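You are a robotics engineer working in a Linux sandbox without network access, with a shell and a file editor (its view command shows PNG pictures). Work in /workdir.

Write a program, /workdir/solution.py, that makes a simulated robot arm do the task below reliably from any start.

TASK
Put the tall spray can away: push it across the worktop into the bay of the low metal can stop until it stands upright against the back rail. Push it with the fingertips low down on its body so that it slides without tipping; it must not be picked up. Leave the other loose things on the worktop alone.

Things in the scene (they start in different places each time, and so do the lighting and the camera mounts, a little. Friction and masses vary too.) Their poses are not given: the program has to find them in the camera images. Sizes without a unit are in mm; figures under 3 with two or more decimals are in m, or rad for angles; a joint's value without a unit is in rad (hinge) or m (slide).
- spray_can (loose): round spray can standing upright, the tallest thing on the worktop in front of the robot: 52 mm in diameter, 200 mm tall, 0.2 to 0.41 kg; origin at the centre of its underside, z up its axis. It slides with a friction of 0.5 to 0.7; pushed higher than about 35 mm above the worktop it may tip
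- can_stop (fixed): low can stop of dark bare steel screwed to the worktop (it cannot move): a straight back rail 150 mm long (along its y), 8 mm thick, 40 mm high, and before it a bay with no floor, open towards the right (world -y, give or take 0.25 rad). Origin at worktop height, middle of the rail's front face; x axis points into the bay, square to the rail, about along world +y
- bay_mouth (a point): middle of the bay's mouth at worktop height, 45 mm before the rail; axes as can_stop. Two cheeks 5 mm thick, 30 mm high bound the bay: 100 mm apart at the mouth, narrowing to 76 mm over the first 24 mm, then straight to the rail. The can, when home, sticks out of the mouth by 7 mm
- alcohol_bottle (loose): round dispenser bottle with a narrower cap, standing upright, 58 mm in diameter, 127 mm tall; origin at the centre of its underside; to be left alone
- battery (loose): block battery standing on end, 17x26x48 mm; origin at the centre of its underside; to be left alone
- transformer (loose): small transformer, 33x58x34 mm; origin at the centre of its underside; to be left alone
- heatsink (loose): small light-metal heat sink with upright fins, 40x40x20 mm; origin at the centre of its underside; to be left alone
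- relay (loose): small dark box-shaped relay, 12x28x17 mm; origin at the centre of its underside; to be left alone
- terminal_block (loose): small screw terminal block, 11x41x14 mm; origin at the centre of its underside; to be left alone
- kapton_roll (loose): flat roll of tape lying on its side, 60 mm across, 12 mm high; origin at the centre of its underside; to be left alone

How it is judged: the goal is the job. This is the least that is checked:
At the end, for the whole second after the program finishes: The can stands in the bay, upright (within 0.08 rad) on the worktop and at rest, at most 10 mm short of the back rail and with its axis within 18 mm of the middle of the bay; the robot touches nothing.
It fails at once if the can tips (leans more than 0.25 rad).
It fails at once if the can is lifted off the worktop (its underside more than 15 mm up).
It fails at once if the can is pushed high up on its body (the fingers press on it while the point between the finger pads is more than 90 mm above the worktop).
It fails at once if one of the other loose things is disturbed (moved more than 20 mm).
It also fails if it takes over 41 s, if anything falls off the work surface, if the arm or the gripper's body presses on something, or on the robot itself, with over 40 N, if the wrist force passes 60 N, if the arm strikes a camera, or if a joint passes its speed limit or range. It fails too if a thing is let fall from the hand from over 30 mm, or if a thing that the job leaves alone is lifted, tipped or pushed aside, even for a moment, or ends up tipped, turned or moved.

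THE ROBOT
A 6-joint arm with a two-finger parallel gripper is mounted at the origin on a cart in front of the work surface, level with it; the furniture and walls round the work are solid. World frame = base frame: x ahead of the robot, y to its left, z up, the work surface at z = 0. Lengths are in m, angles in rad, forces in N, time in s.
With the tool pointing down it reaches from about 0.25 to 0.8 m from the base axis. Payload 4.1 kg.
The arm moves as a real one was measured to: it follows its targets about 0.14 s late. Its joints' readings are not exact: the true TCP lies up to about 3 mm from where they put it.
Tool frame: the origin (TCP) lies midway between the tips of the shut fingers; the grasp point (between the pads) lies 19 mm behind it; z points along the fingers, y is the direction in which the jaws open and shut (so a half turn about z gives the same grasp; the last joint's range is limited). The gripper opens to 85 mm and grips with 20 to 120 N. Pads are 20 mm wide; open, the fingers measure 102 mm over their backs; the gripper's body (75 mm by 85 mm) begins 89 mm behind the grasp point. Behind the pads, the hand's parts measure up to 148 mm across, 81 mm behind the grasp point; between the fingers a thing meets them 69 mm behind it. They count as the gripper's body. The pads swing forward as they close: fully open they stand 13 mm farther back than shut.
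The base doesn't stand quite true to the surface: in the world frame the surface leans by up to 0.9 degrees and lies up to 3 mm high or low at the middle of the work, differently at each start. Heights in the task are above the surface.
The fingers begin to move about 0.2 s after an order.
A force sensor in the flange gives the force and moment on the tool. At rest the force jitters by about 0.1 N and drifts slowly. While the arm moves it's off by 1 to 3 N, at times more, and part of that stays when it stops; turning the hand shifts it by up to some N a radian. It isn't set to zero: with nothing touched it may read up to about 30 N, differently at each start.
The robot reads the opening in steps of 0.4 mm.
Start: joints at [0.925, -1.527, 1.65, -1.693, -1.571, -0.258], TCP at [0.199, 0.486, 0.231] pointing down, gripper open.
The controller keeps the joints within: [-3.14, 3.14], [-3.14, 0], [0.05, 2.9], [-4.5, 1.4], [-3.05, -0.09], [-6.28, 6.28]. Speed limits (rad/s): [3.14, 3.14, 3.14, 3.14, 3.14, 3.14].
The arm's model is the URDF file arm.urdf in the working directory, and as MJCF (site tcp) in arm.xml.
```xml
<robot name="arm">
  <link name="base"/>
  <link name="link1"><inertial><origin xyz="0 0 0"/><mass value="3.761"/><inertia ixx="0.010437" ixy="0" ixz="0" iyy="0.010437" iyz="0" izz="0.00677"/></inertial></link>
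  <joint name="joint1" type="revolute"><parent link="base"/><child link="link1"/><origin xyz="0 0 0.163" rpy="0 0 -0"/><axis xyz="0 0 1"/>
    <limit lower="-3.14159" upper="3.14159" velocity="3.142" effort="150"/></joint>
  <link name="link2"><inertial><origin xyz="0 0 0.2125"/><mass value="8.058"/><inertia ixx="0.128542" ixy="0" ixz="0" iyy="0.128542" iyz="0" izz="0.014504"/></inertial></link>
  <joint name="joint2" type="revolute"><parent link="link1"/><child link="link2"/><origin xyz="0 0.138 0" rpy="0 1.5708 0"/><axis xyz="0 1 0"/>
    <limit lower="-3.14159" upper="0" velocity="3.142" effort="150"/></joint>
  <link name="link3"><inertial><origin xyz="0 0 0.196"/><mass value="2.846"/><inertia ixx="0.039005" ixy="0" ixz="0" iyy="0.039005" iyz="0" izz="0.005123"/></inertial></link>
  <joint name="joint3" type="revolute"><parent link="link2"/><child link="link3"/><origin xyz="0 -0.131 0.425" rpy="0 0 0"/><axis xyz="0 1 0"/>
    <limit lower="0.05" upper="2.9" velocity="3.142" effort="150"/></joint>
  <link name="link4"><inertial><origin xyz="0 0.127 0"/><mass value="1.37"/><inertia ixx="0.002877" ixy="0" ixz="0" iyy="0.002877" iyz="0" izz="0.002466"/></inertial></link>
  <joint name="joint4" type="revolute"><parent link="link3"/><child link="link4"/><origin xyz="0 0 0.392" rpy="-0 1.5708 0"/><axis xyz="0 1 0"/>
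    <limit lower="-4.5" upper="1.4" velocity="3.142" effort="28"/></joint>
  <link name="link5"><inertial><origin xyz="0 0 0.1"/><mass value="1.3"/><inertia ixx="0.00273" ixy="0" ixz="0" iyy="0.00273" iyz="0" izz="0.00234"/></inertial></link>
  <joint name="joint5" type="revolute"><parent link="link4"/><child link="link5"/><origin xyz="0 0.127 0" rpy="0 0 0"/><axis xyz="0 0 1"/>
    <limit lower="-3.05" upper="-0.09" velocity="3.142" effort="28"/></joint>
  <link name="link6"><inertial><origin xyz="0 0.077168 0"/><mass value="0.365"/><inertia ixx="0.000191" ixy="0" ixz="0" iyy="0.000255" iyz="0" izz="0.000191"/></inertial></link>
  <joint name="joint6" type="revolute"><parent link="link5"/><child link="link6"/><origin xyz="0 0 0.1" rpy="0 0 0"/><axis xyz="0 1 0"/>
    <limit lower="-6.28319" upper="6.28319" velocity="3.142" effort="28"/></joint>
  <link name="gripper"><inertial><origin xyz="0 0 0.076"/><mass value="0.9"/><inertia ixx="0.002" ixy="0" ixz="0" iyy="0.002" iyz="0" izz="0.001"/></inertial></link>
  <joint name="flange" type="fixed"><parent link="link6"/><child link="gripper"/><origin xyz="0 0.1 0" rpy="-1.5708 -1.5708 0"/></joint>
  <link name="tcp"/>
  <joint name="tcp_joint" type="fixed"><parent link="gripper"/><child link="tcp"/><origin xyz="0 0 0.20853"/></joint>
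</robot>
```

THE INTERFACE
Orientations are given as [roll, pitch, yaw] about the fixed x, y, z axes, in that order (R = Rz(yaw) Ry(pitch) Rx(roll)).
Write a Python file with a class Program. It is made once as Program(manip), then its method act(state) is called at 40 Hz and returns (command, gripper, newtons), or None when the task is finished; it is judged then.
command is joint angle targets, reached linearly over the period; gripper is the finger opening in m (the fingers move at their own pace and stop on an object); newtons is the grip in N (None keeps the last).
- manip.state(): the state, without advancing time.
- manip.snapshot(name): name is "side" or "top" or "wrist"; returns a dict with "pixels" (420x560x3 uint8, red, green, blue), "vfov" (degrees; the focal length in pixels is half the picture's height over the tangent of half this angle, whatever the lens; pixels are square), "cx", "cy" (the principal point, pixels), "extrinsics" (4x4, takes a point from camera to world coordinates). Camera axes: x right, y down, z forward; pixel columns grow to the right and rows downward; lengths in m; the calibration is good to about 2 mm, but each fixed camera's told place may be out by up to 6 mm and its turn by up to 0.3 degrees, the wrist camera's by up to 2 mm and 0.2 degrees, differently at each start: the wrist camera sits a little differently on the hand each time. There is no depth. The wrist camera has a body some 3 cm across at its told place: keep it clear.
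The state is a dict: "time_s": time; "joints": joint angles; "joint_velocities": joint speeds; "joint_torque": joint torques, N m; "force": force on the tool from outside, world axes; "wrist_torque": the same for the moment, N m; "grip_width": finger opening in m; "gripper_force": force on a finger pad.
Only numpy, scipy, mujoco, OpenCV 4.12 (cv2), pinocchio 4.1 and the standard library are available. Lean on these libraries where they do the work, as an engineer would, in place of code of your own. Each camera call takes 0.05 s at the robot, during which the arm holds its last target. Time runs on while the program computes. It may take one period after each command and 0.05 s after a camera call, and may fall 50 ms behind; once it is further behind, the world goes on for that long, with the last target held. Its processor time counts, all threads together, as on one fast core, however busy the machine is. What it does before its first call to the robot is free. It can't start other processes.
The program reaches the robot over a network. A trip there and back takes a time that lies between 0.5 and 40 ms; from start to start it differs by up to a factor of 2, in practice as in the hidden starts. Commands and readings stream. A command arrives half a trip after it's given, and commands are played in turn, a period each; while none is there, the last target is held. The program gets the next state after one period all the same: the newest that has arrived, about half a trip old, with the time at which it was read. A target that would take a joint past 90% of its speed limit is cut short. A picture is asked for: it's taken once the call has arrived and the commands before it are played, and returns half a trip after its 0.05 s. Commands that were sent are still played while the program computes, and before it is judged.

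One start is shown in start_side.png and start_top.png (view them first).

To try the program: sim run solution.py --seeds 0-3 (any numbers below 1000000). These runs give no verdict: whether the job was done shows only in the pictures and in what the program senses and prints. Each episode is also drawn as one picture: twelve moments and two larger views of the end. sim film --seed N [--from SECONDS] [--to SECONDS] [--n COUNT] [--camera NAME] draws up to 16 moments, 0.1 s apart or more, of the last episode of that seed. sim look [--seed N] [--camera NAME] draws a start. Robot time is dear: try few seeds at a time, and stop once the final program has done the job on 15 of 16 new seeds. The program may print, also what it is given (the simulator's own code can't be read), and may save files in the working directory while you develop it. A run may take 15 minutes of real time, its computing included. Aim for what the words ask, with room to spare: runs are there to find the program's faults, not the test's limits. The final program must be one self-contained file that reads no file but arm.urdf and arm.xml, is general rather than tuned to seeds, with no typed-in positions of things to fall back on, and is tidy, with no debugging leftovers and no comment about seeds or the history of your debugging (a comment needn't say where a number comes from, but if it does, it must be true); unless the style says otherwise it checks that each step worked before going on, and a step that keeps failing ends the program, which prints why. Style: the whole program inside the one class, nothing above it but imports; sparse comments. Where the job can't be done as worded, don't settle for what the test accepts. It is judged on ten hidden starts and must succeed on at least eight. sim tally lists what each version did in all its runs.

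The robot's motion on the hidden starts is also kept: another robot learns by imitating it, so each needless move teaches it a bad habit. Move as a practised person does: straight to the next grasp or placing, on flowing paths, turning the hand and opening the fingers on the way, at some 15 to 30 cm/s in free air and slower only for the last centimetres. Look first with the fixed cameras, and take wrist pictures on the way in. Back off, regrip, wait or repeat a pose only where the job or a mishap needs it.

View /workdir/start_side.png

View /workdir/start_top.png

```bash
cd /workdir; ls -la; cat arm.xml; sim --help; sim run --help; sim look --help; sim film --help; nproc; python -V
```

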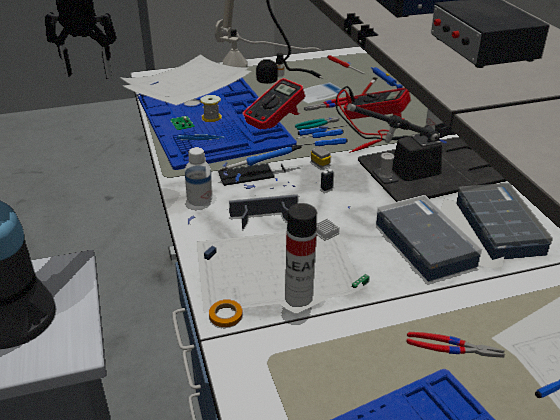

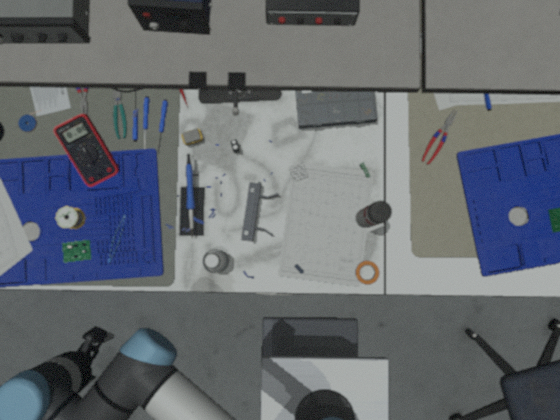

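```text
total 824
drwxr-xr-x  3 agent agent   4096 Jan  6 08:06 .
drwxr-xr-x 23 root  root    4096 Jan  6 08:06 ..
-rw-r--r--  1 agent agent   2854 Jan  1  1970 arm.urdf
-rw-r--r--  1 agent agent   1909 Jan  1  1970 arm.xml
drwxr-xr-x  2 agent agent   4096 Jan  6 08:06 pics
-rw-r--r--  1 agent agent 438189 Jan  1  1970 start_side.png
-rw-r--r--  1 agent agent 381234 Jan  1  1970 start_top.png
<mujoco model="arm">
  <compiler angle="radian" eulerseq="XYZ"/>
  <worldbody>
    <body name="link1" pos="0 0 0.163" euler="0 0 -0">
      <joint name="joint1" axis="0 0 1" range="-3.14159 3.14159" armature="2.92"/>
      <inertial pos="0 0 0" mass="3.761" fullinertia="0.010437 0.010437 0.00677 0 0 0"/>
      <body name="link2" pos="0 0.138 0" euler="0 1.5708 0">
        <joint name="joint2" axis="0 1 0" range="-3.14159 0" armature="2.92"/>
        <inertial pos="0 0 0.2125" mass="8.058" fullinertia="0.128542 0.128542 0.014504 0 0 0"/>
        <body name="link3" pos="0 -0.131 0.425" euler="0 0 0">
          <joint name="joint3" axis="0 1 0" range="0.05 2.9" armature="2.59"/>
          <inertial pos="0 0 0.196" mass="2.846" fullinertia="0.039005 0.039005 0.005123 0 0 0"/>
          <body name="link4" pos="0 0 0.392" euler="-0 1.5708 0">
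            <joint name="joint4" axis="0 1 0" range="-4.5 1.4" armature="0.303"/>
            <inertial pos="0 0.127 0" mass="1.37" fullinertia="0.002877 0.002877 0.002466 0 0 0"/>
            <body name="link5" pos="0 0.127 0" euler="0 0 0">
              <joint name="joint5" axis="0 0 1" range="-3.05 -0.09" armature="0.298"/>
              <inertial pos="0 0 0.1" mass="1.3" fullinertia="0.00273 0.00273 0.00234 0 0 0"/>
              <body name="link6" pos="0 0 0.1" euler="0 0 0">
                <joint name="joint6" axis="0 1 0" range="-6.28319 6.28319" armature="0.292"/>
                <inertial pos="0 0.077168 0" mass="0.365" fullinertia="0.000191 0.000255 0.000191 0 0 0"/>
                <body name="gripper" pos="0 0.1 0" euler="-1.5708 -1.5708 0">
                  <inertial pos="0 0 0.076" mass="0.9" diaginertia="0.002 0.002 0.001"/>
                  <site name="tcp" pos="0 0 0.20853"/>
                </body>
              </body>
            </body>
          </body>
        </body>
      </body>
    </body>
  </worldbody>
</mujoco>usage: sim [-h] {run,look,film,tally} ...

positional arguments:
  {run,look,film,tally}

options:
  -h, --help            show this help message and exit
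usage: sim run [-h] [--seeds SEEDS] [--film] program

positional arguments:
  program

options:
  -h, --help     show this help message and exit
  --seeds SEEDS
  --film
usage: sim look [-h] [--seed SEED] [--camera CAMERA]

options:
  -h, --help       show this help message and exit
  --seed SEED
  --camera CAMERA
usage: sim film [-h] [--seed SEED] [--from START] [--to STOP] [--n N]
                [--camera CAMERA]

options:
  -h, --help       show this help message and exit
  --seed SEED
  --from START
  --to STOP
  --n N
  --camera CAMERA
4
Python 3.13.15
```

```bash
cd /workdir; for s in 1 2 3; do sim look --seed $s; done; sim look --seed 1 --camera wrist; ls -la pics; sim tally
```

```text
picture: /workdir/pics/look_1.png
picture: /workdir/pics/look_2.png
picture: /workdir/pics/look_3.png
picture: /workdir/pics/look_4.png
total 1528
drwxr-xr-x 2 agent agent   4096 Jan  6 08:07 .
drwxr-xr-x 3 agent agent   4096 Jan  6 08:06 ..
-rw-r--r-- 1 agent agent 423129 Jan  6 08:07 look_1.png
-rw-r--r-- 1 agent agent 427486 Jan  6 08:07 look_2.png
-rw-r--r-- 1 agent agent 429539 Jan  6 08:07 look_3.png
-rw-r--r-- 1 agent agent 267830 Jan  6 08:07 look_4.png
no runs yet
```

View /workdir/pics/look_1.png

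View /workdir/pics/look_2.png

View /workdir/pics/look_4.png

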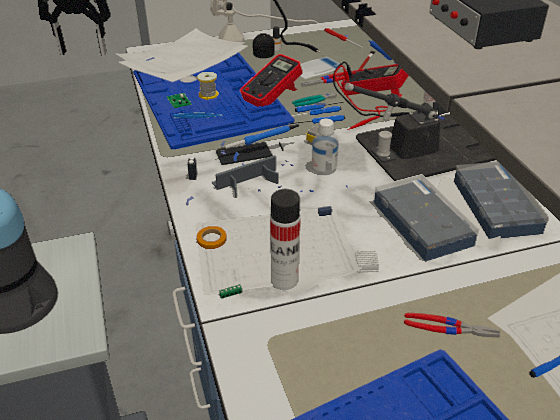

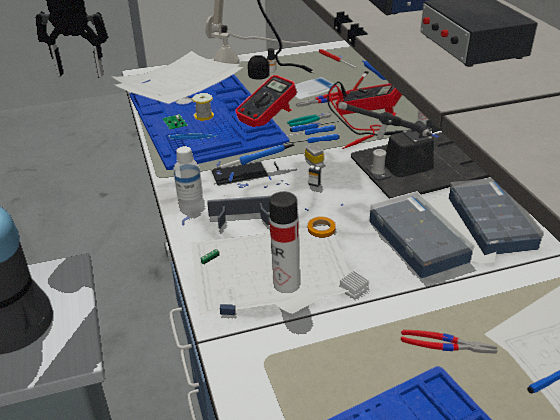

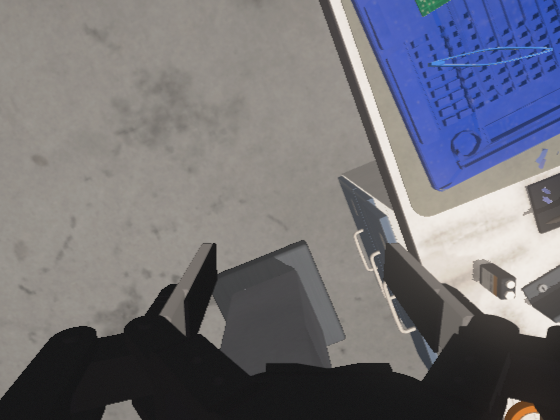

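```bash
cd /workdir; mkdir -p dev data; cat > dev/cap.py <<'E'
import pickle, time, numpy as np
class Program:
    def __init__(s, m):
        s.m=m
    def act(s, st):
        d={n:s.m.snapshot(n) for n in ('top','side','wrist')}
        d['state']=st
        pickle.dump(d,open('/workdir/data/cap_%d.pkl'%int(time.time()*1000),'wb'))
        np.set_printoptions(precision=4,suppress=True)
        print(st)
        for n in ('top','side','wrist'): print(n,{k:v for k,v in d[n].items() if k!='pixels'})
        return None
E
sim run dev/cap.py --seeds 0-1; ls data pics
```

```text
seed 0: ran (1.46 s)
  peaks (forces smoothed over 0.04 s; joint_speed as a share of its limit): {'wrist_N': 0.02, 'joint_speed': 0.0}
  printed:
    {'time_s': 0.0, 'joints': array([ 0.9249, -1.5271,  1.6496, -1.6932, -1.5708, -0.2581]), 'joint_velocities': array([ 0.0008, -0.0005, -0.0017, -0.0007, -0.0012, -0.0002]), 'joint_torque': array([ -0.0261, -25.0201, -22.9224,  -2.5118,  -0.0106,   0.0035]), 'force': array([  8.4396,  16.3004, -27.3083]), 'wrist_torque': array([ 0.3926, -0.4953, -0.1739]), 'gripper_force': 0.0, 'grip_width': 0.08558}
    top {'vfov': 42.73165580427342, 'cx': 281.7657825996545, 'cy': 211.42330963402804, 'extrinsics': array([[ 0.0027, -0.9973,  0.0736,  0.4461],
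           [-1.    , -0.0022,  0.0069,  0.1148],
           [-0.0067, -0.0736, -0.9973,  1.3505],
           [ 0.    ,  0.    ,  0.    ,  1.    ]])}
    side {'vfov': 36.50962298009225, 'cx': 277.2310058753146, 'cy': 207.66940938346767, 'extrinsics': array([[ 0.9508, -0.1986,  0.2378,  0.2131],
           [-0.309 , -0.5518,  0.7746, -0.9161],
           [-0.0226, -0.81  , -0.586 ,  0.8066],
           [ 0.    ,  0.    ,  0.    ,  1.    ]])}
    wrist {'vfov': 59.80145446797551, 'cx': 274.151514689573, 'cy': 207.3842497198941, 'extrinsics': array([[ 0.9261, -0.367 , -0.0876,  0.2107],
           [-0.3773, -0.9014, -0.2123,  0.5552],
           [-0.001 ,  0.2297, -0.9733,  0.4201],
           [ 0.    ,  0.    ,  0.    ,  1.    ]])}
seed 1: ran (1.46 s)
  peaks (forces smoothed over 0.04 s; joint_speed as a share of its limit): {'wrist_N': 0.04, 'joint_speed': 0.0}
  printed:
    {'time_s': 0.0, 'joints': array([ 0.9249, -1.5271,  1.6496, -1.6932, -1.5708, -0.2581]), 'joint_velocities': array([-0.0001,  0.0006, -0.0022,  0.0006,  0.0015,  0.0008]), 'joint_torque': array([ -0.3655, -24.433 , -22.9793,  -2.5347,  -0.0079,   0.0083]), 'force': array([  2.4494, -15.483 ,  -7.0403]), 'wrist_torque': array([-0.166 ,  0.0648, -0.1936]), 'gripper_force': 0.0, 'grip_width': 0.08558}
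    top {'vfov': 42.73165580427342, 'cx': 281.7657825996545, 'cy': 211.42330963402804, 'extrinsics': array([[-0.0192, -0.9991,  0.0368,  0.4622],
           [-0.9998,  0.019 , -0.0074,  0.1164],
           [ 0.0067, -0.037 , -0.9993,  1.3441],
           [ 0.    ,  0.    ,  0.    ,  1.    ]])}
    side {'vfov': 36.50962298009225, 'cx': 277.2310058753146, 'cy': 207.66940938346767, 'extrinsics': array([[ 0.9562, -0.1971,  0.2163,  0.2408],
           [-0.292 , -0.5902,  0.7526, -0.9037],
           [-0.0207, -0.7828, -0.6219,  0.84  ],
           [ 0.    ,  0.    ,  0.    ,  1.    ]])}
    wrist {'vfov': 59.80145446797551, 'cx': 274.151514689573, 'cy': 207.3842497198941, 'extrinsics': array([[ 0.9261, -0.367 , -0.0876,  0.2107],
           [-0.3773, -0.9014, -0.2123,  0.5552],
           [-0.001 ,  0.2297, -0.9733,  0.4201],
           [ 0.    ,  0.    ,  0.    ,  1.    ]])}
2 run
data:
cap_1799222854676.pkl
cap_1799222855712.pkl

pics:
look_1.png
look_2.png
look_3.png
look_4.png
```

```bash
cd /workdir; sim run dev/cap.py --seeds 2-19 >/dev/null; i=0; for f in $(ls data/cap_*); do mv $f data/s$i.pkl; i=$((i+1)); done; ls data
cat > dev/mont.py <<'E'
import pickle,cv2,numpy as np
def rect(s,z=0,res=0.0015):
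    xs=np.arange(0.85,0.25,-res); ys=np.arange(0.35,-0.35,-res)
    Y,X=np.meshgrid(ys,xs); P=np.stack([X,Y,X*0+z],-1)
    T=s['extrinsics']; c=(P-T[:3,3])@T[:3,:3]; f=210/np.tan(np.radians(s['vfov']/2))
    return cv2.remap(s['pixels'],(f*c[...,0]/c[...,2]+s['cx']).astype('f4'),(f*c[...,1]/c[...,2]+s['cy']).astype('f4'),cv2.INTER_CUBIC)
D=[pickle.load(open(f'data/s{i}.pkl','rb')) for i in range(20)]
for nm,ims in (('top',[rect(d['top']) for d in D]),('side',[cv2.resize(d['side']['pixels'][110:350,140:420],None,fx=1.7,fy=1.7,interpolation=cv2.INTER_CUBIC) for d in D])):
    for k in range(2):
        a=ims[:12] if k==0 else ims[8:]
        cv2.imwrite(f'pics/m_{nm}{k}.png',np.vstack([np.hstack(a[r*4:r*4+4]) for r in range(3)])[...,::-1])
E
python dev/mont.py
```

View /workdir/pics/m_top0.png

View /workdir/pics/m_side0.png

```text
s0.pkl
s1.pkl
s10.pkl
s11.pkl
s12.pkl
s13.pkl
s14.pkl
s15.pkl
s16.pkl
s17.pkl
s18.pkl
s19.pkl
s2.pkl
s3.pkl
s4.pkl
s5.pkl
s6.pkl
s7.pkl
s8.pkl
s9.pkl
```

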